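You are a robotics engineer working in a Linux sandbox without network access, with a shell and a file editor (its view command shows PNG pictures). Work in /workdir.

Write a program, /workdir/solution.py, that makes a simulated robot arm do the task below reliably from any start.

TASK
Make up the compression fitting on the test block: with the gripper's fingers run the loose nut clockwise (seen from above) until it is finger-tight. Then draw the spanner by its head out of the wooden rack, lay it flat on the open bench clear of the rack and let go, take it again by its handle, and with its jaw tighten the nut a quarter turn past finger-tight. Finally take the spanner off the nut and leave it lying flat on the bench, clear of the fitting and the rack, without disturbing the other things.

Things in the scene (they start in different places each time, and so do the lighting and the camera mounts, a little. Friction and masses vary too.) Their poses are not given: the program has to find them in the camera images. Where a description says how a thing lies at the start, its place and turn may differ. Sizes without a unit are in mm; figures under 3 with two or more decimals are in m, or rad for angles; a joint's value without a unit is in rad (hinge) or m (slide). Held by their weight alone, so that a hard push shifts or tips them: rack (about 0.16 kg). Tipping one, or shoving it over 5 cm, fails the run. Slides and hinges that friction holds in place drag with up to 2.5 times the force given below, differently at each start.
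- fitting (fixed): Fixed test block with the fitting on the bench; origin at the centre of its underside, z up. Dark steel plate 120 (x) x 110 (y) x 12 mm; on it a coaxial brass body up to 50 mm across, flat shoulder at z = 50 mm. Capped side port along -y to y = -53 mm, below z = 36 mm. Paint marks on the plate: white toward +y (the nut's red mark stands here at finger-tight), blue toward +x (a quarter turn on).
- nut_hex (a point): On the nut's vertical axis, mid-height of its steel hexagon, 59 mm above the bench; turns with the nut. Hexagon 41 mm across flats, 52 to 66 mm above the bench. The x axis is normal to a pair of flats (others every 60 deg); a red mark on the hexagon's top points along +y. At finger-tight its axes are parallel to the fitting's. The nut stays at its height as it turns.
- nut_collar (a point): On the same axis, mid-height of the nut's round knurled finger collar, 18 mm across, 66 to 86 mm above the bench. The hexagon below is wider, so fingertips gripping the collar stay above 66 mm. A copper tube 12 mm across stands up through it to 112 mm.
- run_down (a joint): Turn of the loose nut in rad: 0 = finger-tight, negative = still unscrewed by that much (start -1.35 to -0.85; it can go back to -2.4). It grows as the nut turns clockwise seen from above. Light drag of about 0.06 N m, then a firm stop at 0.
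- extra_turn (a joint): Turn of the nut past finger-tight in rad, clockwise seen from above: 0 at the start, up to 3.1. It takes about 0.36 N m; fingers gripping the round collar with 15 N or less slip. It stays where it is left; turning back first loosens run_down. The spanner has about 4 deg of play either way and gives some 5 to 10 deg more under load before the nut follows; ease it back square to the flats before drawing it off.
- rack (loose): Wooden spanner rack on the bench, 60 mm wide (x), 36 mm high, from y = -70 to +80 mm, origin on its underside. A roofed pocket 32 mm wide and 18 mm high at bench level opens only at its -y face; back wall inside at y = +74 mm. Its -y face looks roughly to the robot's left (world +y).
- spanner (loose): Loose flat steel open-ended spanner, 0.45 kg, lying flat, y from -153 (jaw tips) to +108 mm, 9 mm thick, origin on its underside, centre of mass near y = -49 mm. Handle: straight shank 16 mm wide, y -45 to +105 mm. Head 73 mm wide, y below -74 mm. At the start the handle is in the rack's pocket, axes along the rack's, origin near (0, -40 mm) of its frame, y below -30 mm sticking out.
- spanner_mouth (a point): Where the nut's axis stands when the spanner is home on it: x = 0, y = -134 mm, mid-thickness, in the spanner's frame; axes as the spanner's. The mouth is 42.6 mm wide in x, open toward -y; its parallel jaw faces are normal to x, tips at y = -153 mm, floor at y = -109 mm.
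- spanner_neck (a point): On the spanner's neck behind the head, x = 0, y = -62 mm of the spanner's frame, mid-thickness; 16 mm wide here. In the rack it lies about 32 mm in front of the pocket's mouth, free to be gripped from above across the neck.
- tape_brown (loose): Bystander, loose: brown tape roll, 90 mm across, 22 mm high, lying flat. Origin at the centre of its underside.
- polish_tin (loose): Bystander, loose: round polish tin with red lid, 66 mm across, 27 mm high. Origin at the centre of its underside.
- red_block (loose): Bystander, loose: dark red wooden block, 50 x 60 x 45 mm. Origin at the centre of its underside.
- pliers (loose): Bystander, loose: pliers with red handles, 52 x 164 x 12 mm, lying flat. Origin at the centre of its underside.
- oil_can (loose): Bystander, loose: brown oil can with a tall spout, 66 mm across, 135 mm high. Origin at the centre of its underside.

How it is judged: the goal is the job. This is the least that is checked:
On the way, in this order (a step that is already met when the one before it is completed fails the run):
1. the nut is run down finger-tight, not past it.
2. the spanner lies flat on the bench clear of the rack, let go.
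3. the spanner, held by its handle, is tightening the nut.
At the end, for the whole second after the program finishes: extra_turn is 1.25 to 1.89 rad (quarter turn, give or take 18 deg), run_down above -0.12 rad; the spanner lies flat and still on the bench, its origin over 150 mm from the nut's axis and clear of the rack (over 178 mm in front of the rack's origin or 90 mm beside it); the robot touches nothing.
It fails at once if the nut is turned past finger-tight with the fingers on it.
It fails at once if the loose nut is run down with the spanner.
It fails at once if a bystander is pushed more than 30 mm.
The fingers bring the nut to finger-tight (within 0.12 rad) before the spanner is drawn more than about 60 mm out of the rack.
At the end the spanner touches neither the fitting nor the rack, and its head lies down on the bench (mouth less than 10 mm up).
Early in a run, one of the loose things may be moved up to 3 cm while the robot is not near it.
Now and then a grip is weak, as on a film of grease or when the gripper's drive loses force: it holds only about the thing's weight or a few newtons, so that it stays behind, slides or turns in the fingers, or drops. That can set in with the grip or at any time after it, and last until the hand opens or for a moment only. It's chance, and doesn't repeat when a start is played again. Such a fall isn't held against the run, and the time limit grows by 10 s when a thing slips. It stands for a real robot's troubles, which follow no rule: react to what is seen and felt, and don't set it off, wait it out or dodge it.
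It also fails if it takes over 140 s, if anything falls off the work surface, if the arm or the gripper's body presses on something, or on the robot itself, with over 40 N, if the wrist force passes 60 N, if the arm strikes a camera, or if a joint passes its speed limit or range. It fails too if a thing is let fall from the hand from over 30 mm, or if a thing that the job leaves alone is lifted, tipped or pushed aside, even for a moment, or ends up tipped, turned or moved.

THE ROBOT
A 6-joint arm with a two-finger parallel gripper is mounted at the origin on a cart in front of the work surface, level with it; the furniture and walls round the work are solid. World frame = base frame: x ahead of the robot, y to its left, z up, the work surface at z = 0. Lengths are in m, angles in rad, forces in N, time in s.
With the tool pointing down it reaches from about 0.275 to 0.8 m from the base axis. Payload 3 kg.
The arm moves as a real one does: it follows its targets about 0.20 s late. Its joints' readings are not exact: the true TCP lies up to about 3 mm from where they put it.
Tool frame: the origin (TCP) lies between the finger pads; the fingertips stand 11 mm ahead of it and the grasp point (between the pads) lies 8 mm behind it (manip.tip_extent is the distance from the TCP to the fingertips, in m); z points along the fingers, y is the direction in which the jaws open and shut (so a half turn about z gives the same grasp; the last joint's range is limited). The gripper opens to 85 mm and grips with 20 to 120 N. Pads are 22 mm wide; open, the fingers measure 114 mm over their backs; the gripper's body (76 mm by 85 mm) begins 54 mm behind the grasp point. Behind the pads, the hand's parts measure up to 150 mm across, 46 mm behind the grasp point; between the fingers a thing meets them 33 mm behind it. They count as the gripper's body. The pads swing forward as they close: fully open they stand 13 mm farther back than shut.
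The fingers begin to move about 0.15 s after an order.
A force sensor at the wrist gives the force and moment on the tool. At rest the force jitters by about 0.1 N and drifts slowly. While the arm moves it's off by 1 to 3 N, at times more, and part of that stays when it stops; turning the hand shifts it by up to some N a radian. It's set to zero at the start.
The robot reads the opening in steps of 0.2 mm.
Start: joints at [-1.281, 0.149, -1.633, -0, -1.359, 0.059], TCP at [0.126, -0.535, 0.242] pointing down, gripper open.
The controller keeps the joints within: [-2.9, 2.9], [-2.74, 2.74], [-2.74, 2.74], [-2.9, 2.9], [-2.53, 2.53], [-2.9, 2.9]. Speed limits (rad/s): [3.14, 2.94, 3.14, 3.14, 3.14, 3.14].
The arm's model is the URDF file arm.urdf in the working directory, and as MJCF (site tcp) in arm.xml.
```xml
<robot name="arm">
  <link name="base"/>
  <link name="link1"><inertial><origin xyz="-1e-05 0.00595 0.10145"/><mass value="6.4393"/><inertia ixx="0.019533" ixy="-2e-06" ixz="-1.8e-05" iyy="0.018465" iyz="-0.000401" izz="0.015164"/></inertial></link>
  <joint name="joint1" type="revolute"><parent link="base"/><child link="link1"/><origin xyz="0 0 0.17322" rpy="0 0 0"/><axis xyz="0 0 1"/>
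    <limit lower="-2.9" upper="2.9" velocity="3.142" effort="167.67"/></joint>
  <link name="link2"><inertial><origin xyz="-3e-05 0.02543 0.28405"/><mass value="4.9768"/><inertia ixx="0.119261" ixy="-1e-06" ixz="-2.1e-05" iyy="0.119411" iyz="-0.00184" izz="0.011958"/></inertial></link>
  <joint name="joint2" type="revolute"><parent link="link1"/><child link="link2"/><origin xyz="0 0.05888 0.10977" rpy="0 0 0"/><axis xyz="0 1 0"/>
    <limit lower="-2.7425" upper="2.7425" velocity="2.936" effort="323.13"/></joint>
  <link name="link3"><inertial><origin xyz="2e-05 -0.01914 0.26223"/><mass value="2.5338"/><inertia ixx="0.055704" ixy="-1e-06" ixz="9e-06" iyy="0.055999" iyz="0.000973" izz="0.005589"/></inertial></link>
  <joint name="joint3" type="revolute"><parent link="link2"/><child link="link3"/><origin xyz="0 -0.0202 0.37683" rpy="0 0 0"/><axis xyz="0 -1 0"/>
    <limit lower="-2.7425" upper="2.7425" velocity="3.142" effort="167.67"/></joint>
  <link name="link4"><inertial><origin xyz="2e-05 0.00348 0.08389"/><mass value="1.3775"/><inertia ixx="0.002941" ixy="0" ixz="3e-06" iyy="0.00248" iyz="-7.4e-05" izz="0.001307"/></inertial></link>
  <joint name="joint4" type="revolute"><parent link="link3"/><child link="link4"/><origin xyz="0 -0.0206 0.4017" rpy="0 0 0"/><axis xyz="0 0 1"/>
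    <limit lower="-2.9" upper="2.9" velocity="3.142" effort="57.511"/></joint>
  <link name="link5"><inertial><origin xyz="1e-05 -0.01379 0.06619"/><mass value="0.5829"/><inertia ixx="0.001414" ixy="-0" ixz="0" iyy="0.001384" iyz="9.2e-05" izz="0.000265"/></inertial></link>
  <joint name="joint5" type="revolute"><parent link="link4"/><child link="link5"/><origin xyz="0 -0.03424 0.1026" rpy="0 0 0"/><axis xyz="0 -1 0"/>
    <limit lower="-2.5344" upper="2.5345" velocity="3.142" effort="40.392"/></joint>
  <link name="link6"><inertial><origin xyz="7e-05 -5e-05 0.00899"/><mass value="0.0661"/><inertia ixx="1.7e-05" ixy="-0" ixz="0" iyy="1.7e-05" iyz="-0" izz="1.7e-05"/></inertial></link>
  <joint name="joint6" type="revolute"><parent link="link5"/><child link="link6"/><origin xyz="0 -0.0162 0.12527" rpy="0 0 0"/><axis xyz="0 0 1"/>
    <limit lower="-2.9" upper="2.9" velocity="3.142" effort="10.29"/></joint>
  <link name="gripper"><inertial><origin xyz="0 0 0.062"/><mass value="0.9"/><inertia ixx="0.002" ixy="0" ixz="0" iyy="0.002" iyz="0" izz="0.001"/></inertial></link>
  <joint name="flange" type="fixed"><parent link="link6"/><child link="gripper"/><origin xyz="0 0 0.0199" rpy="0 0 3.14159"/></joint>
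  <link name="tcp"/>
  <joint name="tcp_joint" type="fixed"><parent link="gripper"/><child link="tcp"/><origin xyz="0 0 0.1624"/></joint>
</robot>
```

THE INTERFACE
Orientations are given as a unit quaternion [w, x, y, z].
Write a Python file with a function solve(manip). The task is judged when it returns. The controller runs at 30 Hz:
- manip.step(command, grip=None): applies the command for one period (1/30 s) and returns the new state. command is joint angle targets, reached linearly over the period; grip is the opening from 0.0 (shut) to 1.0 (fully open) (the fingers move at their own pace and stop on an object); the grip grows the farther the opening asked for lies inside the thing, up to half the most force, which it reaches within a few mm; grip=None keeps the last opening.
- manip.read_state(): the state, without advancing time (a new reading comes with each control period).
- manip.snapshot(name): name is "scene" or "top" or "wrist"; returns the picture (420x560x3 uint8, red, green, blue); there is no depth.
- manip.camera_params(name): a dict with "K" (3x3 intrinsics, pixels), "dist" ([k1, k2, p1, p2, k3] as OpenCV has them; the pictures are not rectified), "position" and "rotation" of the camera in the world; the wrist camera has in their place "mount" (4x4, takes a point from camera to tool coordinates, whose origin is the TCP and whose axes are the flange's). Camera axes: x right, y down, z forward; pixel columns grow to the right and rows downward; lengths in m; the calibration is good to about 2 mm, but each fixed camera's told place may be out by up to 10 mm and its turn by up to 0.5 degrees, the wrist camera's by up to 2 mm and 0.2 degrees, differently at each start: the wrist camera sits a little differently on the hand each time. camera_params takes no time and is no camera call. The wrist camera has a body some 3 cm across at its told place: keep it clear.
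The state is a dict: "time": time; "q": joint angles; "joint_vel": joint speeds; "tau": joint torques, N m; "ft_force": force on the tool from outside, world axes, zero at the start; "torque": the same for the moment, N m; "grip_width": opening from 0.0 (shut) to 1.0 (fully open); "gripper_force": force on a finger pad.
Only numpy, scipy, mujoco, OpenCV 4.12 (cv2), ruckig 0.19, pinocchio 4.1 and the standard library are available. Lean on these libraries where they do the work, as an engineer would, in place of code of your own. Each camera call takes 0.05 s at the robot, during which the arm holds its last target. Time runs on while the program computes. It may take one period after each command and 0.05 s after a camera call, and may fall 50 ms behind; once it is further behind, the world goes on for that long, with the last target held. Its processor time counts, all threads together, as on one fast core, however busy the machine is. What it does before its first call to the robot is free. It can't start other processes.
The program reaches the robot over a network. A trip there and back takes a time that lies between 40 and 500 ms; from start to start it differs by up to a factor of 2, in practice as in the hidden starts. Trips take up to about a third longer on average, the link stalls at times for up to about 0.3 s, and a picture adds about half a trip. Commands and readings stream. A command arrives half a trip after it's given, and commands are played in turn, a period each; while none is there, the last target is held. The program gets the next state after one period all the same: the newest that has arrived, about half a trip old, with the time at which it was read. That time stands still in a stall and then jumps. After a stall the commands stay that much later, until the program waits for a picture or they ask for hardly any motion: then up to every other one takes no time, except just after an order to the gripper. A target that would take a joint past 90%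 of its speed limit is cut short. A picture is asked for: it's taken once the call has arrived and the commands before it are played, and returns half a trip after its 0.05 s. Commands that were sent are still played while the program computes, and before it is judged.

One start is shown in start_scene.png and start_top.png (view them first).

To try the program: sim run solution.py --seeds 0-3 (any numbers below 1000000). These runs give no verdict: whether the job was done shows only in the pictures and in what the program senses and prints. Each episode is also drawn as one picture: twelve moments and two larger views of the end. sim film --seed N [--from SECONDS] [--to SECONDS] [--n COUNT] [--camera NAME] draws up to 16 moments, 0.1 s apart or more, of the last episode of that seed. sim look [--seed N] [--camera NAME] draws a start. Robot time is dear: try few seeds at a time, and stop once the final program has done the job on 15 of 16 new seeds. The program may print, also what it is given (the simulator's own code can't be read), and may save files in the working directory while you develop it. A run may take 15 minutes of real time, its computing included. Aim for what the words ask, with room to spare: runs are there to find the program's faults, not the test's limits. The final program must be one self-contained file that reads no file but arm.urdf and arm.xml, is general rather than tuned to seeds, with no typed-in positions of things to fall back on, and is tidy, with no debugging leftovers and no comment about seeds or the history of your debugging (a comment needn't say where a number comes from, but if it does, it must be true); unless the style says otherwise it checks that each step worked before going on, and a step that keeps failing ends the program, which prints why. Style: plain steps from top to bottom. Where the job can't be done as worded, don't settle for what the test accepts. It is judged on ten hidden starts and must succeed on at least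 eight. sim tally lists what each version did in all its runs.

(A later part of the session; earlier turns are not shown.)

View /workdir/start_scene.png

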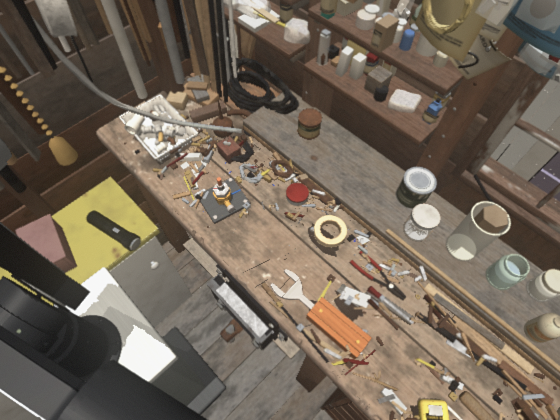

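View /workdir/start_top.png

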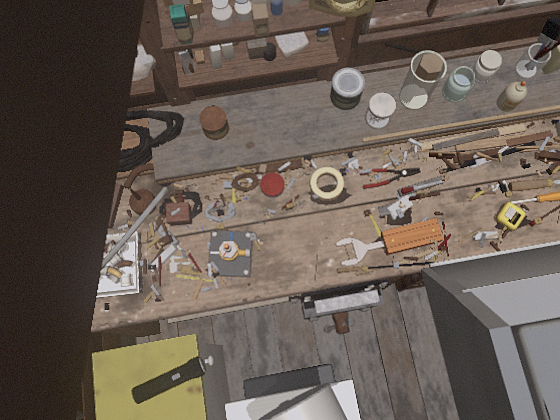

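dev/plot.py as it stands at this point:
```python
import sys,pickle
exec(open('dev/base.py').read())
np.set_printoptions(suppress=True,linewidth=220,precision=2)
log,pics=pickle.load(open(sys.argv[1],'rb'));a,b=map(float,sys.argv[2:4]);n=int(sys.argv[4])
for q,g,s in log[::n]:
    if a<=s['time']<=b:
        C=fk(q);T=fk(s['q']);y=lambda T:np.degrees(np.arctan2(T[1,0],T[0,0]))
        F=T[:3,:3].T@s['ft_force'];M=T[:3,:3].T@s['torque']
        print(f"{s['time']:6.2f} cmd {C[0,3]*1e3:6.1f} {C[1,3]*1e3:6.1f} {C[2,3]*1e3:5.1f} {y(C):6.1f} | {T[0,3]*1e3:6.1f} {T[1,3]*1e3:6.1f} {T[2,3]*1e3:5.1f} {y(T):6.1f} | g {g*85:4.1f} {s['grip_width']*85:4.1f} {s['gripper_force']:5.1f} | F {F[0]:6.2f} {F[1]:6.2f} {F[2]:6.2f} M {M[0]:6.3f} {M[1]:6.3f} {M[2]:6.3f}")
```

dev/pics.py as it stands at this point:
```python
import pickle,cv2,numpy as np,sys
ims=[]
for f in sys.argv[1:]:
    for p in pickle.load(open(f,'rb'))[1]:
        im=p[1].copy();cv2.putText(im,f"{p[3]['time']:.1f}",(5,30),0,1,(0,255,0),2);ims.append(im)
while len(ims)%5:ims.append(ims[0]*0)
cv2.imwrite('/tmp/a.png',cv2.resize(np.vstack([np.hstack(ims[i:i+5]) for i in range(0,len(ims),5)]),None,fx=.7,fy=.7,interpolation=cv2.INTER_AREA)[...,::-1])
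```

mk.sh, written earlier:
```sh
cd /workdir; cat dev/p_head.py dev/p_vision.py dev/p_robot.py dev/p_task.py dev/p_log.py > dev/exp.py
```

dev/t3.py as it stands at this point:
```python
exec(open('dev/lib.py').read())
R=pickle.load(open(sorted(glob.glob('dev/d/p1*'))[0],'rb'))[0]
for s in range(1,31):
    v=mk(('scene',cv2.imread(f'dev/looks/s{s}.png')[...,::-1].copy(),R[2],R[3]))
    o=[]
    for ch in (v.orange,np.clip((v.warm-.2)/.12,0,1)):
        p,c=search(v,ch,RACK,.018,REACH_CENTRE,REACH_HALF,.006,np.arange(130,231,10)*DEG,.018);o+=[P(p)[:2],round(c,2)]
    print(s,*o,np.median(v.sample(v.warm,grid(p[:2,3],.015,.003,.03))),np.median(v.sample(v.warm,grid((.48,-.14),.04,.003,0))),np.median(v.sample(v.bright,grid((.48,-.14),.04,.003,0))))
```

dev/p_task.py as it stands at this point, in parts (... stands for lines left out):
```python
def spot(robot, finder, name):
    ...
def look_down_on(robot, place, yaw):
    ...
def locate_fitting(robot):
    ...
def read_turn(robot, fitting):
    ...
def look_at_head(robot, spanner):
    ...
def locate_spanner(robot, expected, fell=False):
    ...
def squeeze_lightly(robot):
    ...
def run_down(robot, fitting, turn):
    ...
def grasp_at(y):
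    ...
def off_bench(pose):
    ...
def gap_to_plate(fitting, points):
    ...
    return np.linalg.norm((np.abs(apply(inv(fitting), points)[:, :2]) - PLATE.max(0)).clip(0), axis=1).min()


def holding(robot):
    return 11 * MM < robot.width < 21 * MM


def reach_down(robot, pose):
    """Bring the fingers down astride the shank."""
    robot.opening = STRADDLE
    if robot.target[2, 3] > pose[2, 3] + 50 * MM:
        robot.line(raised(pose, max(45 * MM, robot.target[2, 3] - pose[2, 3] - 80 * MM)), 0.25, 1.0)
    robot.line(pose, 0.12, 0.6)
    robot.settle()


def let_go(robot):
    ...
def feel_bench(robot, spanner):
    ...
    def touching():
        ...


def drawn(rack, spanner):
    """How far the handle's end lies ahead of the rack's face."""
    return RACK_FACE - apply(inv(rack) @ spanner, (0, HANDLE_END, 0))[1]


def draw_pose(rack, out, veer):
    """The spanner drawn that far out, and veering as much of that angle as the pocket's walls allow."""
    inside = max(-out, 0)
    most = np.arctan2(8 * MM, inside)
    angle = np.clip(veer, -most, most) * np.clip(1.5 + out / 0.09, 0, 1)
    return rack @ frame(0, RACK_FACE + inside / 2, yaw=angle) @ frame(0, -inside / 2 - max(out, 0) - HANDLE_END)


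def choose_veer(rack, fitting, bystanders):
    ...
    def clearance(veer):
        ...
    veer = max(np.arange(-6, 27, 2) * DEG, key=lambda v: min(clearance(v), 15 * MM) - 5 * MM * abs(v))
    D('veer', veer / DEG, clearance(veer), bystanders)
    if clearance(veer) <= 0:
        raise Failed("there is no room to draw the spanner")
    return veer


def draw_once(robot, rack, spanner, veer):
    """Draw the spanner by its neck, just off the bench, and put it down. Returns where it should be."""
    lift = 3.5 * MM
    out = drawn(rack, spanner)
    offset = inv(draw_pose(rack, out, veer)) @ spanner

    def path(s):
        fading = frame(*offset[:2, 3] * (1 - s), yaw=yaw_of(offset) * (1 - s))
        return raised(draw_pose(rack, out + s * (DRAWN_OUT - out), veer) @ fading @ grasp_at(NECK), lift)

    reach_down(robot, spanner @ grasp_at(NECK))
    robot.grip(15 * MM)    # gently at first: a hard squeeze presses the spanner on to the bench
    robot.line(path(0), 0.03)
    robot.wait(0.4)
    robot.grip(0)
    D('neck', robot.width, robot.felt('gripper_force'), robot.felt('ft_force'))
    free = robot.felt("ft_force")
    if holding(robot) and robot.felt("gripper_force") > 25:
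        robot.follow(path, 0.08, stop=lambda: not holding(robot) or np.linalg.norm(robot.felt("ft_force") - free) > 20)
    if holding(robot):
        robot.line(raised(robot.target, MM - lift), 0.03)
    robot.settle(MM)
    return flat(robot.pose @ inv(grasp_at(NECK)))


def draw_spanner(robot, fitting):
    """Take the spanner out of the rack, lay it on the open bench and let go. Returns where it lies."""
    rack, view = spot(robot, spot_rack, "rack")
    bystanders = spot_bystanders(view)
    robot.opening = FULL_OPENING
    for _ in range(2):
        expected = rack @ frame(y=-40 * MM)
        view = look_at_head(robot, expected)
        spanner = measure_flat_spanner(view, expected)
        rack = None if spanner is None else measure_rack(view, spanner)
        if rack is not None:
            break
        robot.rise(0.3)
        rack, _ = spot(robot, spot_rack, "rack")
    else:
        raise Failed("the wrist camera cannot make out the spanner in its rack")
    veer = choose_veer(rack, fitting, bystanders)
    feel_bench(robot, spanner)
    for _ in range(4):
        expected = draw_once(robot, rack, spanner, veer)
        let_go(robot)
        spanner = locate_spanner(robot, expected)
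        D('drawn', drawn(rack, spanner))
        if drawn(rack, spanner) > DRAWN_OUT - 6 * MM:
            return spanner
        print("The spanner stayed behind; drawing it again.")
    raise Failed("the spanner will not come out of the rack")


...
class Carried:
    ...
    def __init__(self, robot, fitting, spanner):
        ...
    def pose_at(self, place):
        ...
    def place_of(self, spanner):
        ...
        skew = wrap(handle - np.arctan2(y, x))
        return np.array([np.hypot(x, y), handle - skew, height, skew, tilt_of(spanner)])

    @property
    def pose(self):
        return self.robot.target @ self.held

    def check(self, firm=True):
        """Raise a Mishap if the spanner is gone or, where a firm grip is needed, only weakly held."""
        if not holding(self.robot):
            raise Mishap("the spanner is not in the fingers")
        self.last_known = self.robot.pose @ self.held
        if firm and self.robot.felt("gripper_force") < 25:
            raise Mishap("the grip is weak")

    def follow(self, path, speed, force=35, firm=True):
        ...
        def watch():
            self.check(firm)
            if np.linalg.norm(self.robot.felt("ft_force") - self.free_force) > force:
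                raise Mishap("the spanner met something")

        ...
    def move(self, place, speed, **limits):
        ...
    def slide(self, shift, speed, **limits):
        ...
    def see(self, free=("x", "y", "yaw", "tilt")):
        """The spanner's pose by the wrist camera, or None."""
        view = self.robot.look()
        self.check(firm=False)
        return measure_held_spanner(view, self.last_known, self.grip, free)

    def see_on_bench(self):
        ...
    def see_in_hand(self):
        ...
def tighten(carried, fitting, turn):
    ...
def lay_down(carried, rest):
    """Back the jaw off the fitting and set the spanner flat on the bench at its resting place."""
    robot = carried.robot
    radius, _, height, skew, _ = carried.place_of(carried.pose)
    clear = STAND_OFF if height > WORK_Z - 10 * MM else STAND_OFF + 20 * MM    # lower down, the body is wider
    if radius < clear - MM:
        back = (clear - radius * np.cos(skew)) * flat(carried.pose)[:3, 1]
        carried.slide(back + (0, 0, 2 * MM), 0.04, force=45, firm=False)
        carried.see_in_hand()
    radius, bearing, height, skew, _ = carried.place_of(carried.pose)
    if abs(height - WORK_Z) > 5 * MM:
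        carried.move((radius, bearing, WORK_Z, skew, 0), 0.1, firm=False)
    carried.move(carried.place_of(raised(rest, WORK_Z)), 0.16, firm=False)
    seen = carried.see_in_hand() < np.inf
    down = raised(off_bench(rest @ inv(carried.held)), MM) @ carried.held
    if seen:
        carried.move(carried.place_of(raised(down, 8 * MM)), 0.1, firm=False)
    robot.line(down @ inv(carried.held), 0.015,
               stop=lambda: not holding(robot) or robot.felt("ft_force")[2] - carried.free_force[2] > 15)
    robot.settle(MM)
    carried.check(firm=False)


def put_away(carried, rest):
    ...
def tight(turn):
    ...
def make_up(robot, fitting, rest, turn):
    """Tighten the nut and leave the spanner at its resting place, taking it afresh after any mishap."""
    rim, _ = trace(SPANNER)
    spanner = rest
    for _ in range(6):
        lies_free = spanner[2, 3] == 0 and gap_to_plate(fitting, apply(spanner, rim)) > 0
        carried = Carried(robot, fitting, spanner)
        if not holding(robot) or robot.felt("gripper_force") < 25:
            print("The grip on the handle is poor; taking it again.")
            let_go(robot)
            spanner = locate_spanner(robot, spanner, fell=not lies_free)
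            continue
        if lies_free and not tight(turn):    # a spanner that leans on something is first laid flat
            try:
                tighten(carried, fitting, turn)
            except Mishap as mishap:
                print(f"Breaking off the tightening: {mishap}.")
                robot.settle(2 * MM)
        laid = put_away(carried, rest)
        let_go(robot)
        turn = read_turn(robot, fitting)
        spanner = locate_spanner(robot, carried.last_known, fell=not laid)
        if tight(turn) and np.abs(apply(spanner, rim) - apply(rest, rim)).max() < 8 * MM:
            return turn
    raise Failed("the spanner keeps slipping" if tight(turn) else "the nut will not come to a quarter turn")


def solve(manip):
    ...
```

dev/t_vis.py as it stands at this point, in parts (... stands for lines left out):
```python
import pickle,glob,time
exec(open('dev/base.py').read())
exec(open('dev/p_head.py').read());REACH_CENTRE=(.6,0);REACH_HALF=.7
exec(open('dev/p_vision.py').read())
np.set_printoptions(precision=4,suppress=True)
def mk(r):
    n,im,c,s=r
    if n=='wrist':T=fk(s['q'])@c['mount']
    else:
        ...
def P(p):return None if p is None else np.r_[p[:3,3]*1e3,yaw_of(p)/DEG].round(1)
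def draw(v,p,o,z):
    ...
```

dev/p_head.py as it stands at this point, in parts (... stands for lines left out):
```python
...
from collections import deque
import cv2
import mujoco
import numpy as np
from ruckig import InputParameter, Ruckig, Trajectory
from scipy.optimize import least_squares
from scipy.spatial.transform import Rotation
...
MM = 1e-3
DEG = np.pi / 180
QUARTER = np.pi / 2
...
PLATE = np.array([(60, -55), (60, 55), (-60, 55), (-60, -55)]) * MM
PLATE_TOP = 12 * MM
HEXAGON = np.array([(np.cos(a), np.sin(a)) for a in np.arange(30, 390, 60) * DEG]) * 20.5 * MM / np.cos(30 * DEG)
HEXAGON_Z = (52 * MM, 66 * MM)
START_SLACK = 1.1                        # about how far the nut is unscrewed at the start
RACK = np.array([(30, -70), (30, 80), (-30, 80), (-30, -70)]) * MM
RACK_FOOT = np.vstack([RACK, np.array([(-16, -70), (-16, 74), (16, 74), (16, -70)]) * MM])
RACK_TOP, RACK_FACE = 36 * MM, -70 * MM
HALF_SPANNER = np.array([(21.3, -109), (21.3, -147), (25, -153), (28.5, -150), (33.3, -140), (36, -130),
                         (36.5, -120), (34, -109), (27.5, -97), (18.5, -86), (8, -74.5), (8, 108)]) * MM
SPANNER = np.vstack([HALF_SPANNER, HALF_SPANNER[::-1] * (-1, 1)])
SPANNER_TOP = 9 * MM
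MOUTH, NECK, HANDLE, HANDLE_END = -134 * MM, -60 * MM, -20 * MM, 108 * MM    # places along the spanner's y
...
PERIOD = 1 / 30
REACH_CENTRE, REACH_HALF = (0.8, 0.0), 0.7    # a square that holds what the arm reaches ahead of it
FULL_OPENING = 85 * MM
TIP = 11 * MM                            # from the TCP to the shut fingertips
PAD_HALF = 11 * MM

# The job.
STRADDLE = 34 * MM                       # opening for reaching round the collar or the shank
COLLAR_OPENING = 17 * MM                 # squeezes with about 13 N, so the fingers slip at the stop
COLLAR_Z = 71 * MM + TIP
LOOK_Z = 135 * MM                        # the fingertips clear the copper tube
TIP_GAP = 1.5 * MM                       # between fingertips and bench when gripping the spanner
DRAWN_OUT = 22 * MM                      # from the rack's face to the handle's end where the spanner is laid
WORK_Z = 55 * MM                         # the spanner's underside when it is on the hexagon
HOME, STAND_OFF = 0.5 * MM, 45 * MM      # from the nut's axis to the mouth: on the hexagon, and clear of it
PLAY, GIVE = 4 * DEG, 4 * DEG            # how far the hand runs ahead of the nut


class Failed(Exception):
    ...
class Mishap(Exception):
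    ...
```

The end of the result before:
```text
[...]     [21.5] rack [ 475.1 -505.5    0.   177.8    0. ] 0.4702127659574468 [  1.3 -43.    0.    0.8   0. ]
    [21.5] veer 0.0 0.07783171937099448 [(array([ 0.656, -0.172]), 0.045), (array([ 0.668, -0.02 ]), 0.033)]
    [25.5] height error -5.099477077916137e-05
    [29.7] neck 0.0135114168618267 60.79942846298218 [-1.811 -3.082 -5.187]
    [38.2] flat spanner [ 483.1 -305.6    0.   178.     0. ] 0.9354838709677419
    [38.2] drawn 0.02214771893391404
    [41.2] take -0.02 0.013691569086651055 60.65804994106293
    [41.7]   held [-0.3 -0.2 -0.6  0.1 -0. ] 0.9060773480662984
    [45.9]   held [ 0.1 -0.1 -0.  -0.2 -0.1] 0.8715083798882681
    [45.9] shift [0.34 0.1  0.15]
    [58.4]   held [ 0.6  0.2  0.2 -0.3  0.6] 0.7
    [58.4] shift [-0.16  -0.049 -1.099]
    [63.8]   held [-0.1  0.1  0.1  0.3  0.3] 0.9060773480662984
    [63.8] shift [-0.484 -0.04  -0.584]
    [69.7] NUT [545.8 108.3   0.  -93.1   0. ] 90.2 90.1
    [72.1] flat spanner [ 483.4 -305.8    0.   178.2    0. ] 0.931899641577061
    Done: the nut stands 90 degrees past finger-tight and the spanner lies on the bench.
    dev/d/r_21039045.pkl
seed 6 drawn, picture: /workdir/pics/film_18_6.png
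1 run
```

```bash
cd /workdir; python dev/plot.py dev/d/r_20958980.pkl 46.5 56.5 6 | cut -c1-7,37-; cat > dev/t4.py <<'E'
exec(open('dev/lib.py').read())
rim,_=trace(SPANNER,.006)
def dp(rack,out,veer,play):
    inside=max(-out,0);most=np.arctan2(play,inside);a=np.clip(veer,-most,most)*np.clip(1.5+out/.09,0,1)
    return rack@frame(0,RACK_FACE+inside/2,yaw=a)@frame(0,-inside/2-max(out,0)-HANDLE_END)
def best(rack,f,play):
    for v in np.arange(0,31,2)*DEG:
        c=gap_to_plate(f,np.vstack([apply(dp(rack,o,v,play),rim) for o in np.linspace(-.1,.022,25)]))
        if c>.006:return round(v/DEG),round(c*1e3),round(apply(dp(rack,.022,v,play),(0,MOUTH,0))[0],3)
for play in (.008,.011,.013):print(play,best(frame(.4743,-.4056,0,175.6*DEG),frame(.5345,-.0467,0,-3.4*DEG),play))
rng=np.random.default_rng(0);n=0;bad={.008:0,.012:0}
while n<200:
    f=frame(rng.uniform(.51,.6),rng.uniform(-.05,.14),0,rng.uniform(-.7,.7));r=frame(rng.uniform(.47,.49),rng.uniform(-.51,-.28),0,np.pi+rng.uniform(-.1,.1))
    if f[1,3]-r[1,3]<.33:continue
    n+=1
    for p in bad:bad[p]+=best(r,f,p) is None
print(bad)
E
python dev/t4.py
```

```text
 46.61 2 |  441.4  -87.6  67.6   55.2 | g  0.0 13.7  58.6 | F   1.34  -0.10   4.80 M  0.006 -0.159  0.009
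 46.81 2 |  443.2  -85.1  67.6   55.2 | g  0.0 13.7  58.6 | F   1.20  -0.25   5.04 M  0.006 -0.161  0.000
 47.02 2 |  445.1  -82.5  67.6   55.2 | g  0.0 13.7  58.6 | F   1.09  -0.15   5.05 M -0.000 -0.162  0.001
 47.20 2 |  446.7  -80.3  67.6   55.2 | g  0.0 13.7  58.6 | F   1.49  -0.02   5.04 M  0.008 -0.157  0.001
 47.39 2 |  448.4  -78.0  67.6   55.2 | g  0.0 13.7  58.6 | F   0.95  -0.20   4.92 M  0.003 -0.154  0.003
 47.59 7 |  450.2  -75.5  67.6   55.2 | g  0.0 13.7  58.6 | F   1.29  -0.15   5.14 M  0.007 -0.165 -0.004
 47.75 8 |  451.6  -73.6  67.6   55.2 | g  0.0 13.7  58.7 | F   1.38  -0.16   4.96 M  0.005 -0.166  0.022
 48.02 8 |  453.0  -71.1  67.6   54.8 | g  0.0 13.7  58.7 | F   1.67  -0.19   5.09 M  0.022 -0.172 -0.032
 48.16 7 |  451.9  -68.8  67.3   53.0 | g  0.0 13.7  58.8 | F   1.26  -2.34   5.18 M  0.444 -0.225 -0.331
 48.42 7 |  442.8  -61.1  67.2   47.2 | g  0.0 13.7  58.4 | F   1.43   6.99   3.18 M -1.287  0.001 -0.203
 48.55 7 |  438.6  -56.7  68.0   43.8 | g  0.0 12.8  58.6 | F   1.36   7.46   3.53 M -1.426 -0.028 -0.116
 48.78 7 |  430.6  -47.9  68.1   37.9 | g  0.0 12.8  58.6 | F   1.74   7.66   2.82 M -1.431  0.074 -0.063
 49.01 7 |  423.9  -38.6  68.0   32.3 | g  0.0 12.8  58.6 | F   0.32   7.65   3.30 M -1.543 -0.116 -0.036
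 49.17 7 |  419.5  -31.3  68.0   28.0 | g  0.0 12.8  58.6 | F   0.56   8.29   3.42 M -1.582 -0.113 -0.005
 49.42 6 |  414.1  -20.2  67.9   21.9 | g  0.0 12.8  58.6 | F   0.52   8.82   3.11 M -1.658 -0.057  0.031
 49.62 6 |  410.7  -10.6  67.9   16.9 | g  0.0 12.8  58.6 | F   0.81   8.20   2.96 M -1.717  0.021  0.057
 49.82 4 |  408.1   -0.8  67.9   11.8 | g  0.0 12.8  58.6 | F   1.43   8.69   3.15 M -1.773  0.159  0.099
 49.98 4 |  406.6    7.2  67.9    7.8 | g  0.0 12.8  58.6 | F   2.71   9.19   3.46 M -1.821  0.325  0.128
 50.21 4 |  405.6   18.7  67.9    2.0 | g  0.0 12.8  58.6 | F   3.85   8.80   3.53 M -1.817  0.539  0.125
 50.38 4 |  405.5   26.9  68.0   -2.2 | g  0.0 12.8  58.6 | F   7.61   9.16   3.46 M -1.803  1.310  0.120
 50.58 5 |  405.9   36.9  68.1   -7.4 | g  0.0 12.8  58.6 | F  16.55   8.63   3.74 M -1.731  2.953  0.097
 50.77 5 |  407.4   45.8  69.1  -12.0 | g  0.0 12.8  58.6 | F  15.59   9.11   4.55 M -1.756  2.864  0.112
 51.02 5 |  410.5   57.5  68.9  -18.3 | g  0.0 12.8  58.6 | F  17.56   8.28   5.29 M -1.657  3.101  0.070
 51.17 5 |  413.2   64.8  68.9  -22.2 | g  0.0 12.8  58.6 | F  16.49   8.62   4.33 M -1.678  3.156  0.082
 51.42 4 |  418.3   75.7  68.7  -28.4 | g  0.0 12.8  58.6 | F  17.26   8.56   3.97 M -1.661  3.266  0.062
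 51.59 8 |  422.3   82.6  68.5  -32.5 | g  0.0 12.8  58.6 | F  16.82   7.94   4.18 M -1.658  3.253  0.059
 51.80 8 |  428.2   91.1  68.3  -37.7 | g  0.0 12.8  58.7 | F  17.29   8.94   4.26 M -1.673  3.193  0.076
 52.01 8 |  433.3   97.3  68.0  -41.7 | g  0.0 12.8  58.7 | F  18.11   8.09   4.01 M -1.626  3.452  0.085
 52.21 7 |  434.7   98.9  68.0  -42.9 | g  0.0 12.8  58.7 | F  18.98   8.20   3.91 M -1.582  3.580  0.045
 52.37 1 |  434.9   99.1  68.0  -43.1 | g  0.0 12.8  58.7 | F  19.06   8.06   3.72 M -1.585  3.597  0.047
 52.62 1 |  434.9   99.2  68.0  -43.1 | g  0.0 12.8  58.7 | F  19.03   8.04   3.90 M -1.578  3.587  0.042
 52.74 8 |  434.9   99.2  68.0  -43.1 | g  0.0 12.8  58.7 | F  19.26   8.10   3.82 M -1.619  3.590  0.094
 53.01 8 |  432.4   98.5  67.3  -39.9 | g  0.0 12.8  59.3 | F  10.55   8.86   3.67 M -1.748  2.015  0.503
 53.17 8 |  428.1   96.5  66.8  -37.2 | g  0.0 12.8  59.6 | F   0.64   5.91   3.72 M -1.155  0.090  0.595
 53.42 8 |  425.1   93.4  66.8  -35.1 | g  0.0 12.8  59.5 | F  -0.94   4.64   4.02 M -0.963 -0.252  0.572
 53.58 8 |  424.8   93.0  66.8  -34.8 | g  0.0 12.8  59.5 | F  -0.91   4.83   4.06 M -0.988 -0.256  0.582
 53.81 8 |  424.7   92.8  66.8  -34.7 | g  0.0 12.8  59.5 | F  -0.93   4.74   3.94 M -0.992 -0.258  0.592
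 53.98 8 |  424.7   92.8  66.8  -34.7 | g  0.0 12.8  59.5 | F  -0.97   4.93   3.88 M -0.993 -0.262  0.592
 54.20 8 |  424.7   92.8  66.8  -34.7 | g  0.0 12.8  59.5 | F  -0.97   4.80   3.91 M -0.994 -0.257  0.591
 54.42 8 |  424.7   92.8  66.8  -34.7 | g  0.0 12.8  59.5 | F  -1.20   4.84   4.15 M -1.001 -0.272  0.587
 54.62 8 |  423.3   92.4  66.9  -34.7 | g  0.0 12.8  59.2 | F   1.14   3.55   4.18 M -0.743  0.119  0.415
 54.82 8 |  417.3   92.8  67.9  -35.0 | g  0.0 12.8  58.8 | F   0.63   0.08   4.34 M -0.123 -0.031  0.070
 55.02 8 |  410.5   97.6  68.4  -34.9 | g  0.0 12.8  58.8 | F   0.76   0.38   4.74 M -0.169 -0.070  0.101
 55.21 8 |  404.1  102.4  68.7  -34.9 | g  0.0 12.8  58.8 | F   0.37   0.46   4.79 M -0.218 -0.087  0.133
 55.35 8 |  399.6  105.9  68.9  -34.8 | g  0.0 12.8  58.7 | F  -0.08  -0.24   4.80 M  0.009 -0.135 -0.022
 55.61 8 |  391.3  111.7  69.4  -34.8 | g  0.0 12.8  58.7 | F   0.04  -0.45   4.65 M  0.003 -0.214 -0.002
 55.81 8 |  388.4  113.3  69.7  -34.8 | g  0.0 12.8  58.7 | F   0.34  -0.52   4.88 M -0.000 -0.174  0.003
0.008 None
0.011 None
0.013 None
{0.008: 26, 0.012: 23}
```

```bash
cd /workdir; python dev/plot.py dev/d/r_20958980.pkl 48.0 48.7 1 | cut -c1-7,37-; python dev/plot.py dev/d/r_21039045.pkl 48.5 56 9 | cut -c1-7,37-;  python dev/plot.py dev/d/r_20831161.pkl 48.5 56 9 | cut -c1-7,37-; python dev/pics.py dev/d/r_20958980.pkl
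```

View /tmp/a.png

```text
 48.02 8 |  453.0  -71.1  67.6   54.8 | g  0.0 13.7  58.7 | F   1.67  -0.19   5.09 M  0.022 -0.172 -0.032
 48.05 9 |  452.9  -70.7  67.6   54.5 | g  0.0 13.7  58.7 | F   1.10  -0.56   5.28 M  0.121 -0.194 -0.094
 48.07 1 |  452.9  -70.5  67.6   54.3 | g  0.0 13.7  58.7 | F   0.92  -1.35   5.24 M  0.188 -0.210 -0.123
 48.07 3 |  452.9  -70.5  67.6   54.3 | g  0.0 13.7  58.7 | F   0.92  -1.35   5.24 M  0.188 -0.210 -0.123
 48.09 4 |  452.7  -70.1  67.6   54.0 | g  0.0 13.7  58.7 | F   0.66  -1.64   5.36 M  0.288 -0.237 -0.188
 48.12 6 |  452.5  -69.5  67.5   53.5 | g  0.0 13.7  58.8 | F   0.99  -1.99   5.23 M  0.381 -0.225 -0.287
 48.16 7 |  451.9  -68.8  67.3   53.0 | g  0.0 13.7  58.8 | F   1.26  -2.34   5.18 M  0.444 -0.225 -0.331
 48.24 9 |  448.9  -66.5  66.8   51.3 | g  0.0 13.7  58.8 | F   1.24  -1.83   4.65 M  0.397 -0.200 -0.259
 48.27 1 |  447.6  -65.5  66.7   50.5 | g  0.0 13.7  58.8 | F   0.80  -2.05   4.94 M  0.379 -0.209 -0.242
 48.31 2 |  446.3  -64.5  66.7   49.8 | g  0.0 13.7  58.8 | F   0.35  -1.59   4.32 M  0.318 -0.217 -0.235
 48.35 4 |  444.8  -63.2  66.8   48.8 | g  0.0 13.7  58.8 | F   1.06   0.82   4.70 M -0.138 -0.124 -0.277
 48.38 6 |  443.7  -62.1  66.9   48.0 | g  0.0 13.7  58.8 | F   2.80   3.47   4.87 M -0.648  0.024 -0.298
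 48.42 7 |  442.8  -61.1  67.2   47.2 | g  0.0 13.7  58.4 | F   1.43   6.99   3.18 M -1.287  0.001 -0.203
 48.42 9 |  442.5  -60.9  67.3   47.0 | g  0.0 13.7  57.9 | F   1.50   7.20   3.19 M -1.318  0.006 -0.199
 48.46 1 |  441.6  -59.8  67.6   46.1 | g  0.0 13.7  54.8 | F   0.91   6.37   3.23 M -1.253 -0.034 -0.196
 48.49 2 |  440.6  -58.7  67.8   45.3 | g  0.0 13.7  49.9 | F   1.25   6.28   2.53 M -1.252 -0.011 -0.165
 48.52 4 |  439.5  -57.6  68.0   44.5 | g  0.0 13.0  59.3 | F   1.47   6.56   4.22 M -1.365  0.009 -0.125
 48.55 5 |  438.6  -56.7  68.0   43.8 | g  0.0 12.8  58.6 | F   1.36   7.46   3.53 M -1.426 -0.028 -0.116
 48.55 7 |  438.6  -56.7  68.0   43.8 | g  0.0 12.8  58.6 | F   1.36   7.46   3.53 M -1.426 -0.028 -0.116
 48.58 9 |  437.4  -55.5  68.1   43.0 | g  0.0 12.8  58.6 | F   1.44   7.61   3.50 M -1.413  0.028 -0.101
 48.62 0 |  436.2  -54.3  68.1   42.1 | g  0.0 12.8  58.6 | F   2.07   7.05   3.01 M -1.385  0.083 -0.102
 48.65 2 |  435.1  -53.1  68.1   41.3 | g  0.0 12.8  58.6 | F   1.92   7.04   2.99 M -1.413  0.108 -0.089
 48.79 0 |  538.9  -15.3  67.7   87.0 | g  0.0 13.7  58.7 | F  -3.23  -1.71   5.29 M  0.055 -0.252  0.134
 49.03 3 |  539.0  -11.7  67.7   87.0 | g  0.0 13.7  58.7 | F  -3.23  -1.74   5.32 M  0.058 -0.244  0.143
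 49.39 8 |  538.9   -6.9  67.7   87.0 | g  0.0 13.7  58.7 | F  -3.08  -1.21   5.37 M -0.000 -0.237  0.164
 49.69 3 |  531.0   -5.6  67.2   83.1 | g  0.0 13.7  58.7 | F  -3.21   0.08   4.96 M -0.346 -0.174  0.328
 49.96 8 |  519.2   -3.3  68.0   76.8 | g  0.0 13.7  58.6 | F  -1.99   4.45   6.06 M -1.029 -0.068  0.190
 50.24 3 |  505.7    0.8  68.1   69.7 | g  0.0 13.7  58.6 | F  -1.50   4.32   5.81 M -0.991  0.036  0.170
 50.59 8 |  489.8    8.0  68.1   61.0 | g  0.0 13.7  58.6 | F  -1.19   4.59   5.77 M -0.984  0.113  0.142
 50.88 3 |  477.6   15.8  68.2   53.7 | g  0.0 13.7  58.6 | F  -0.45   4.76   6.10 M -0.939  0.241  0.117
 51.18 8 |  466.2   25.4  68.2   46.2 | g  0.0 13.7  58.6 | F   0.16   4.25   6.18 M -0.897  0.319  0.073
 51.43 3 |  457.7   34.4  68.3   40.0 | g  0.0 13.7  58.6 | F   0.43   4.03   5.80 M -0.870  0.375  0.063
 51.75 8 |  448.4   47.1  68.3   32.1 | g  0.0 13.7  58.6 | F   0.86   5.45   5.81 M -0.858  0.409  0.036
 52.08 3 |  440.6   61.7  68.3   23.7 | g  0.0 13.7  58.6 | F   1.61   3.91   5.74 M -0.775  0.480 -0.003
 52.38 2 |  435.6   75.2  68.3   16.5 | g  0.0 13.7  58.6 | F   1.39   4.38   6.31 M -0.734  0.505 -0.041
 52.67 7 |  432.2   89.6  68.2    9.0 | g  0.0 13.7  58.6 | F   2.13   4.14   5.76 M -0.705  0.676 -0.065
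 52.95 9 |  430.4  102.9  68.3    2.1 | g  0.0 13.7  58.6 | F  10.71   3.65   6.71 M -0.609  2.162 -0.139
 53.28 9 |  430.2  119.1  68.9   -6.2 | g  0.0 13.7  58.7 | F   4.56   3.10   6.12 M -0.493  0.899 -0.230
 53.58 9 |  431.3  127.6  68.7  -10.3 | g  0.0 13.7  58.7 | F   4.59   3.13   6.07 M -0.528  0.899 -0.213
 53.88 9 |  431.5  128.5  68.7  -10.8 | g  0.0 13.7  58.7 | F   4.66   3.15   6.57 M -0.479  0.890 -0.240
 54.11 2 |  431.5  128.5  68.7  -10.8 | g  0.0 13.7  58.7 | F   4.57   3.04   6.62 M -0.465  0.885 -0.241
 54.47 7 |  431.5  128.6  68.7  -10.9 | g  0.0 13.7  58.7 | F   4.63   3.02   6.57 M -0.473  0.891 -0.238
 54.78 9 |  431.4  127.7  68.6   -8.1 | g  0.0 13.7  59.3 | F  -3.59   7.91   6.12 M -1.394 -0.644  0.701
 55.09 9 |  429.8  120.0  67.4   -4.0 | g  0.0 13.7  59.4 | F  -3.57   6.10   5.38 M -1.117 -0.457  0.693
 55.39 9 |  429.7  117.7  67.5   -2.8 | g  0.0 13.7  59.3 | F  -3.23   6.21   5.23 M -1.092 -0.447  0.686
 55.64 9 |  429.7  117.5  67.5   -2.7 | g  0.0 13.7  59.3 | F  -3.50   6.19   5.32 M -1.113 -0.463  0.698
 55.98 9 |  429.7  117.5  67.5   -2.7 | g  0.0 13.7  59.3 | F  -3.54   6.31   5.12 M -1.112 -0.469  0.696
 48.58 8 |  542.2  -55.9  67.6  100.7 | g  0.0 13.7  58.7 | F  -0.83  -0.97   5.28 M  0.017 -0.187 -0.011
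 48.88 9 |  541.4  -51.6  67.6  100.7 | g  0.0 13.7  58.7 | F  -0.92  -0.94   5.24 M  0.008 -0.168 -0.005
 49.18 4 |  540.5  -48.2  67.6  100.5 | g  0.0 13.7  58.7 | F  -1.03  -0.69   5.04 M -0.008 -0.174 -0.005
 49.50 9 |  531.6  -47.8  67.7   96.2 | g  0.0 13.7  58.7 | F  -0.49  -0.07   5.34 M -0.147 -0.192  0.050
 49.83 4 |  519.8  -47.7  68.4   89.5 | g  0.0 13.7  58.7 | F -13.25   5.37   5.72 M -1.084 -2.548 -0.248
 50.12 9 |  504.7  -47.0  68.3   82.0 | g  0.0 13.7  58.7 | F  -3.33   4.79   5.97 M -1.107 -0.679 -0.220
 50.42 4 |  490.8  -44.9  68.4   74.6 | g  0.0 13.7  58.7 | F  11.36   4.10   6.37 M -0.841  2.096 -0.334
 50.69 9 |  477.9  -40.7  68.5   67.7 | g  0.0 13.7  58.7 | F   9.69   3.92   6.97 M -0.795  1.716 -0.360
 51.02 4 |  463.3  -33.7  68.5   59.5 | g  0.0 13.7  58.8 | F   7.13   3.93   6.65 M -0.846  1.212 -0.344
 51.33 9 |  450.4  -25.0  68.4   51.7 | g  0.0 13.7  58.8 | F   4.60   4.29   6.74 M -0.931  0.777 -0.319
 51.62 4 |  439.0  -15.0  68.4   44.1 | g  0.0 13.7  58.7 | F   3.18   4.62   6.81 M -1.062  0.470 -0.263
 51.90 9 |  429.8   -4.4  68.3   37.1 | g  0.0 13.7  58.7 | F   2.47   5.78   6.14 M -1.188  0.321 -0.201
 52.20 4 |  421.5    7.8  68.3   29.7 | g  0.0 13.7  58.7 | F   3.14   5.90   6.24 M -1.192  0.470 -0.206
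 52.52 8 |  414.6   21.9  68.3   21.7 | g  0.0 13.7  58.7 | F   3.80   5.34   6.14 M -1.237  0.571 -0.179
 52.82 5 |  409.8   36.0  68.3   14.2 | g  0.0 13.7  58.7 | F   4.78   5.92   6.34 M -1.277  0.686 -0.164
 53.11 4 |  407.1   50.2  68.3    6.9 | g  0.0 13.7  58.7 | F   4.97   6.14   6.31 M -1.316  0.819 -0.140
 53.41 4 |  406.1   60.4  68.4    1.9 | g  0.0 13.7  58.7 | F   8.61   7.20   6.68 M -1.398  1.456 -0.062
 53.67 1 |  406.1   61.6  68.4    1.2 | g  0.0 13.7  58.7 | F   9.35   6.59   6.84 M -1.322  1.578 -0.113
 54.01 6 |  406.1   61.7  68.4    1.2 | g  0.0 13.7  58.7 | F   9.21   6.55   6.85 M -1.344  1.585 -0.069
 54.28 4 |  406.0   59.4  68.2    4.3 | g  0.0 13.7  59.3 | F   0.64   8.47   5.99 M -1.645 -0.075  0.694
 54.62 4 |  406.3   49.5  67.5    9.4 | g  0.0 13.7  59.3 | F  -1.91   5.13   5.02 M -1.050 -0.398  0.597
 54.92 4 |  406.9   44.8  67.6   11.4 | g  0.0 13.7  59.1 | F  -1.54   3.02   5.15 M -0.628 -0.315  0.416
 55.23 4 |  406.5   42.7  67.6   11.5 | g  0.0 13.7  59.0 | F  -0.78   0.71   5.11 M -0.181 -0.142  0.114
 55.49 4 |  406.2   42.3  67.5   11.4 | g  0.0 13.7  59.0 | F  -0.74   0.14   5.24 M -0.064 -0.167  0.043
 55.80 4 |  406.1   42.1  67.5   11.4 | g  0.0 13.7  59.0 | F  -0.75  -0.02   5.17 M -0.031 -0.168  0.021
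```

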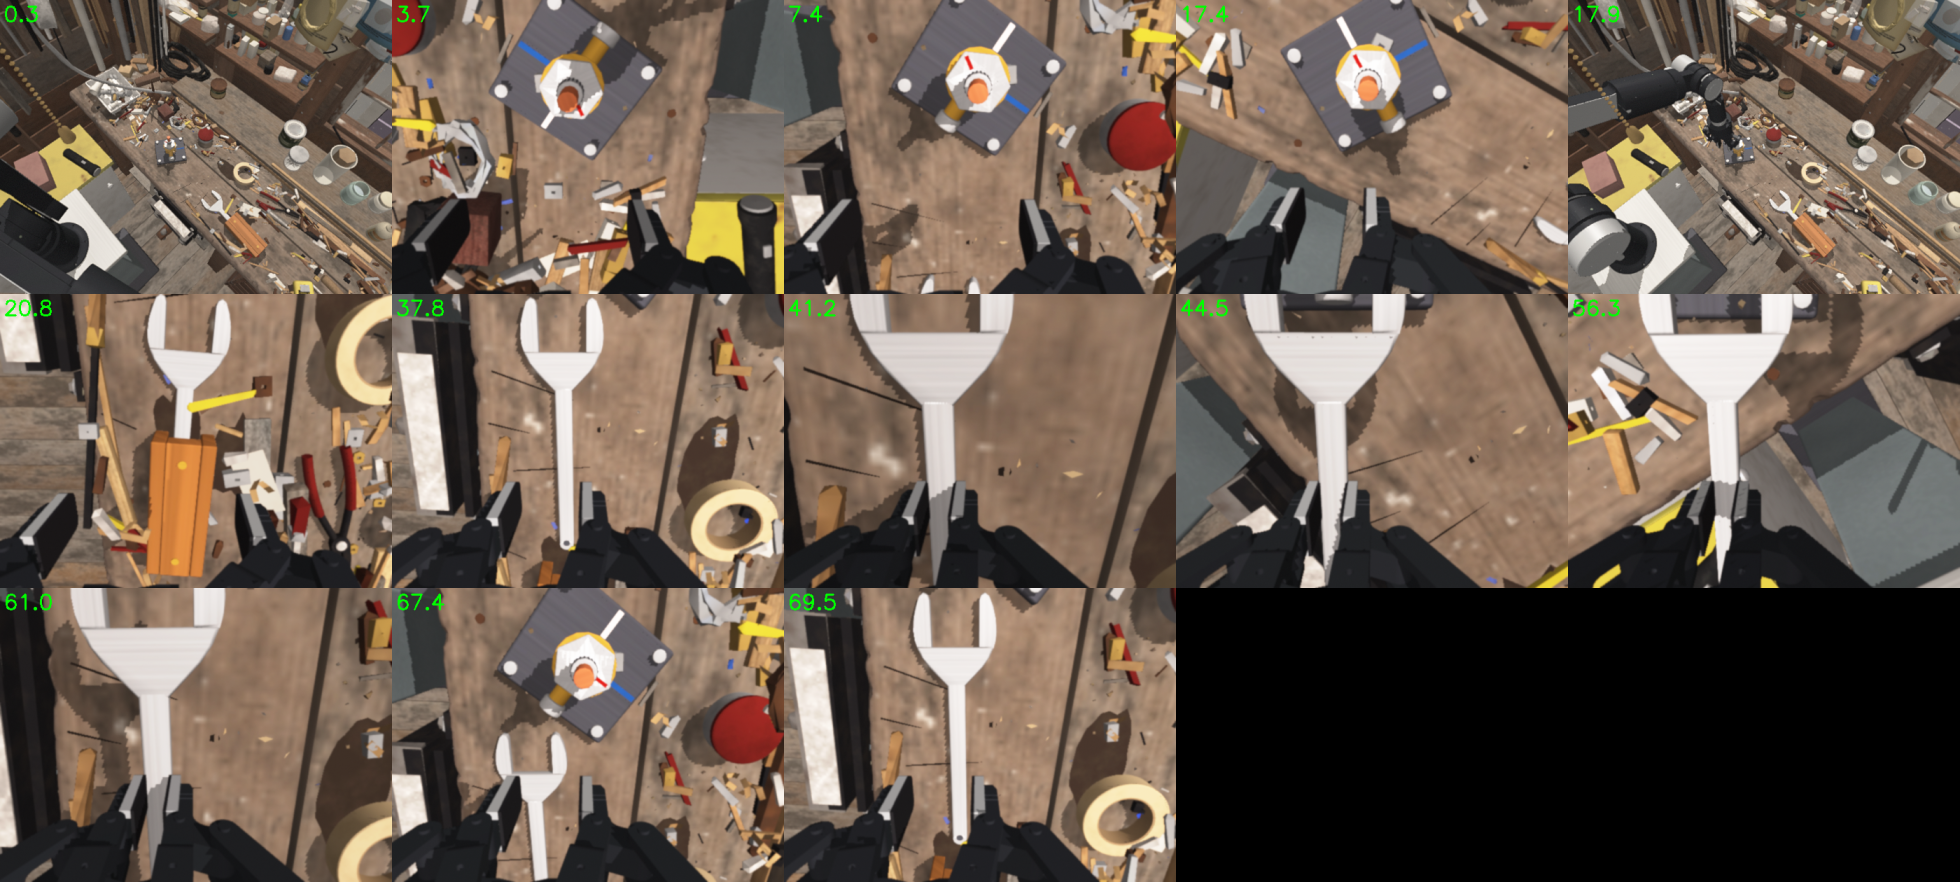

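```bash
cd /workdir; python - <<'E'
s=open('dev/p_task.py').read()
a=s.index('def draw_pose');b=s.index('def draw_spanner')
s=s[:a]+'''def draw_pose(rack, out, veer, tilt):
    """The spanner drawn that far out, just off the bench, veering and tilting as much as the pocket allows."""
    inside = max(-out, 0)
    begun = np.clip(1.5 + out / 0.09, 0, 1)
    most_veer, most_tilt = np.arctan2((9 * MM, 4 * MM), inside)
    return (rack @ frame(0, RACK_FACE + inside / 2, DRAW_LIFT, begun * np.clip(veer, -most_veer, most_veer))
            @ frame(0, inside / 2 - max(out, 0), tilt=-begun * min(tilt, most_tilt)) @ frame(0, -HANDLE_END))


def plan_draw(rack, fitting, bystanders):
    """The least veer and upward tilt of the head that keep the spanner well clear of the fitting and the bystanders."""
    rim, _ = trace(SPANNER, 6 * MM)
    port = apply(fitting, [(0, -y * MM, 0) for y in (25, 35, 45)])[:, :2]
    discs = [(fitting[:2, 3], 29 * MM)] + [(centre, 13 * MM) for centre in port]
    discs += [(centre, radius + 10 * MM) for centre, radius in bystanders]    # their places are only rough

    def clearance(veer, tilt):
        poses = [draw_pose(rack, out, veer, tilt) for out in np.linspace(-0.1, DRAWN_OUT, 20)]
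        poses.append(flat(poses[-1]))
        points = np.vstack([apply(pose, rim) for pose in poses])
        gaps = [np.linalg.norm(points[:, :2] - centre, axis=1).min() - radius for centre, radius in discs]
        return min(*gaps, gap_to_plate(fitting, points[points[:, 2] < PLATE_TOP + 4 * MM]),
                   np.linalg.norm(poses[-1][:2, 3] - fitting[:2, 3]) - 0.15)

    # A positive veer takes the head toward the robot, away from the things at the back of the bench.
    options = [(veer, tilt) for veer in np.arange(-6, 29, 2) * DEG for tilt in (0, 5 * DEG)]
    plan = max(options, key=lambda option: min(clearance(*option), 12 * MM) - 10 * MM * np.abs(option).sum())
    D('plan', np.array(plan) / DEG, clearance(*plan), bystanders)
    if clearance(*plan) <= 0:
        raise Failed("there is no room to draw the spanner")
    return plan


def draw_once(robot, rack, spanner, plan):
    """Draw the spanner by its neck and put it down. Returns where it should be."""
    out = drawn(rack, spanner)
    offset = inv(draw_pose(rack, out, *plan)) @ raised(spanner, DRAW_LIFT)
    offset = np.array([*offset[:3, 3], yaw_of(offset), tilt_of(offset)])

    def path(s):
        return draw_pose(rack, out + s * (DRAWN_OUT - out), *plan) @ frame(*offset * (1 - s)) @ grasp_at(NECK)

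    reach_down(robot, off_bench(spanner @ grasp_at(NECK)))
    free = robot.felt("ft_force")

    def trouble():
        return not holding(robot) or np.linalg.norm(robot.felt("ft_force") - free) > 25

    robot.grip(15 * MM)    # gently at first: a hard squeeze presses the spanner on to the bench
    robot.line(path(0), 0.03)
    robot.wait(0.4)
    robot.grip(0)
    D('neck', robot.width, robot.felt('gripper_force'), robot.felt('ft_force'))
    if firm(robot):
        robot.follow(path, 0.1, stop=trouble)
    if holding(robot):
        robot.line(raised(flat(robot.target @ inv(grasp_at(NECK))), MM) @ grasp_at(NECK), 0.03)
    robot.settle(MM)
    return flat(robot.pose @ inv(grasp_at(NECK)))


'''+s[b:]
s=s.replace("veer = choose_veer(rack, fitting, bystanders)","plan = plan_draw(rack, fitting, bystanders)").replace("draw_once(robot, rack, spanner, veer)","draw_once(robot, rack, spanner, plan)")
s=s.replace('''def reach_down''','''def firm(robot):
    return holding(robot) and robot.felt("gripper_force") > 25


def reach_down''')
s=s.replace('''if not holding(robot) or robot.felt("gripper_force") < 25:''','if not firm(robot):')
s=s.replace('''    def check(self, firm=True):
        """Raise a Mishap if the spanner is gone or, where a firm grip is needed, only weakly held."""''','''    def check(self, firmly=True):
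        """Raise a Mishap if the spanner is gone or, where it must be held firmly, the grip is weak."""''')
s=s.replace('if firm and self.robot.felt("gripper_force") < 25:','if firmly and not firm(self.robot):').replace('firm=False','firmly=False').replace('firm=True','firmly=True').replace('self.check(firm)','self.check(firmly)')
open('dev/p_task.py','w').write(s)
s=open('dev/p_head.py').read()
s=s.replace("TIP_GAP = 1.5 * MM ","TIP_GAP = 1.2 * MM ").replace("DRAWN_OUT =","DRAW_LIFT = 3 * MM                       # the pocket leaves 9 mm above the handle\nDRAWN_OUT =")
open('dev/p_head.py','w').write(s)
E
cat > dev/t4.py <<'E'
exec(open('dev/lib.py').read())
t=time.time();plan_draw(frame(.4743,-.4056,0,175.6*DEG),frame(.5345,-.0467,0,-3.4*DEG),[]);print(time.time()-t)
rng=np.random.default_rng(0);n=0;bad=0;L=[]
D=lambda *a:L.append(a)
while n<200:
    f=frame(rng.uniform(.51,.6),rng.uniform(-.05,.14),0,rng.uniform(-.7,.7));r=frame(rng.uniform(.47,.49),rng.uniform(-.51,-.28),0,np.pi+rng.uniform(-.1,.1))
    if f[1,3]-r[1,3]<.33:continue
    n+=1
    try:
        p=plan_draw(r,f,[])
        if p[1]>0:print(P(f),P(r),L[-1][1],round(L[-1][2],3),P(draw_pose(r,.022,*p)@frame(y=-.134))[:2])
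    except Failed:bad+=1;print('BAD',P(f),P(r))
print(bad)
E
python dev/t4.py
```

```text
plan [20.  0.] 0.014940493251850822 []
0.045014381408691406
[516.6 -36.6   0.   29.6   0. ] [ 482.7 -395.8    0.   176.1    0. ] [20.  5.] 0.013 [414.2 -73.2]
[538.5  21.6   0.   -0.5   0. ] [ 479.4 -320.8    0.   176.3    0. ] [18.  5.] 0.02 [419.2   4. ]
[523.8  -7.1   0.   -3.7   0. ] [ 487.  -360.5    0.   177.4    0. ] [22.  5.] 0.018 [402.8 -42.4]
0
```

```bash
cd /workdir; cat > dev/p_fault.py <<'E'
_move=Carried.move; _n=[0]; _drop=[]
def _m(self,*a,**k):
    _n[0]+=1
    if _n[0]==FAULT[0]: _drop.append(len(TAP.log)+int(FAULT[1]*30))
    return _move(self,*a,**k)
Carried.move=_m
_st=_Tap.step
def _s(s,q,g=None):
    if _drop and 0<=len(s.log)-_drop[0]<5:
        if len(s.log)==_drop[0]: D('TEST DROP')
        g=.25
    return _st(s,q,g)
_Tap.step=_s
E
sh dev/mk.sh; mkf(){ (cat dev/exp.py; echo "FAULT=($2,$3)"; cat dev/p_fault.py) > dev/$1.py; }; mkf fa 4 1.5; 
(sim run dev/exp.py --seeds 26; sim run dev/fa.py --seeds 4) 2>&1 | grep -v "fitting \["
```

```text
seed 26: ran (66.63 s, 0.49 s of it while the program computed)
  peaks (forces smoothed over 0.04 s; joint_speed as a share of its limit): {'wrist_N': 26.05, 'joint_speed': 0.67}
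  printed:
    [11.0] squeeze 13.098296821117401 0.017294613583138177
    [16.8] NUT [534.5 -46.7   0.   -3.4   0. ] -1.0 0.1
    [20.0] flat spanner [ 476.9 -363.1    0.   175.3    0. ] 0.899641577060932
    [20.1] rack [ 474.4 -405.6    0.   175.6    0. ] 0.4896073903002309 [  0.7 -42.5   0.   -0.3   0. ]
    [20.1] plan [18.  0.] 0.011959083848731145 [(array([ 0.62 , -0.188]), 0.045), (array([ 0.652, -0.044]), 0.033)]
    [24.1] height error -7.544898826109155e-05
    [28.3] neck 0.013691569086651055 60.11205196380615 [ 2.884 -0.754 12.307]
    [35.2] flat spanner [ 446.9 -209.8    0.  -166.4    0. ] 0.8351254480286738
    [35.2] drawn 0.020336422257380818
    [38.2] take -0.02 0.013691569086651055 59.61106216907501
    [38.7]   held [-0.  -0.3 -0.1  0.1  0. ] 0.8729281767955801
    [42.2]   held [ 0.6  0.1  0.3 -0.5  0.8] 0.8695652173913043
    [42.2] shift [ 0.444 -0.182 -1.683]
    [53.9]   held [-0.4 -0.1 -0.   0.2 -0. ] 0.73224043715847
    [53.9] shift [0.073 0.125 0.074]
    [57.5]   held [ 0.1  0.1  0.3 -0.1  0.9] 0.7351351351351352
    [57.5] shift [ 0.024 -0.125 -1.762]
    [63.1] NUT [534.9 -46.7   0.  -94.6   0. ] 91.2 91.3
    [65.1] flat spanner [ 446.8 -210.     0.  -166.3    0. ] 0.8315412186379928
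    Done: the nut stands 91 degrees past finger-tight and the spanner lies on the bench.
    dev/d/r_21217351.pkl
seed 26 drawn, picture: /workdir/pics/film_19_26.png
1 run
seed 4: ran (99.25 s, 1.04 s of it while the program computed)
  peaks (forces smoothed over 0.04 s; joint_speed as a share of its limit): {'wrist_N': 21.82, 'joint_speed': 0.67}
  printed:
    [11.9] squeeze 13.086329072713852 0.017294613583138177
    [18.4] NUT [581.4  83.9   0.  -24.3   0. ] -0.1 0.1
    [22.5] flat spanner [ 485.3 -404.9    0.   176.     0. ] 0.9350180505415162
    [22.5] rack [ 485.2 -441.2    0.   176.     0. ] 0.43312101910828027 [  2.4 -36.2   0.   -0.    0. ]
    [22.6] plan [0. 0.] 0.0665347660646406 [(array([ 0.664, -0.148]), 0.045), (array([ 0.648, -0.044]), 0.033)]
    [26.6] height error -4.420838120761106e-05
    [30.7] neck 0.013691569086651055 60.94525194168091 [ 2.819  1.531 -4.679]
    [37.6] flat spanner [ 499.8 -240.9    0.   176.1    0. ] 0.9602888086642599
    [37.6] drawn 0.022766795355500524
    [40.8] take -0.02 0.013691569086651055 60.920724391937256
    [41.6]   held [-0.3  0.1 -3.7  0.2  0. ] 0.9171270718232044
    [45.4]   held [ 0.2 -0.   0.2 -0.2  0.4] 0.7900552486187845
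    [45.4] shift [ 0.311 -0.138 -0.856]
    Breaking off the tightening: the spanner met something.
    [50.2]   held [0.2 0.9 2.4 0.1 6.9] 0.7074468085106383
    [50.2] shift [ -1.12   -1.513 -13.643]
    [51.8] TEST DROP
    The spanner is not laid down: the spanner is not in the fingers.
    [57.9] NUT [581.8  83.9   0.  -24.2   0. ] -0.1 -0.0
    [62.8]   trial [ 500.1 -217.6    0.1  172.8   -0.5] 0.968682505399568
    [62.9]   trial [ 500.1 -217.6    0.   172.8   -0.5] 0.9708423326133909
    [63.0]   trial [ 500.1 -217.6    0.1  172.8   -0.5] 0.9697624190064795
    [63.1]   trial [ 500.1 -217.6    0.   172.8   -0.5] 0.968682505399568
    [63.2]   trial [ 500.2 -217.6    0.1  172.8   -0.5] 0.9708423326133909
    [66.9] take -0.02 0.013691569086651055 60.8006454706192
    [67.5]   held [-0.4  0.  -0.3  0.3 -0. ] 0.9226519337016574
    [71.3]   held [ 0.2 -0.   0.1 -0.2  0.4] 0.7790055248618785
    [71.3] shift [ 0.384 -0.122 -0.705]
    [83.5]   held [-0.2  0.1  0.   0.1  0. ] 0.6353591160220995
    [83.5] shift [-0.132  0.021 -0.049]
    [88.9]   held [-0.  -0.   0.1  0.2  0.4] 0.9171270718232044
    [88.9] shift [-0.501  0.062 -0.798]
    [95.1] NUT [ 581.8   83.8    0.  -115.2    0. ] 91.9 91.0
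    [97.7] flat spanner [ 499.7 -241.     0.   176.     0. ] 0.942652329749104
    Done: the nut stands 91 degrees past finger-tight and the spanner lies on the bench.
    dev/d/r_21324341.pkl
seed 4 drawn, picture: /workdir/pics/film_20_4.png
1 run
```

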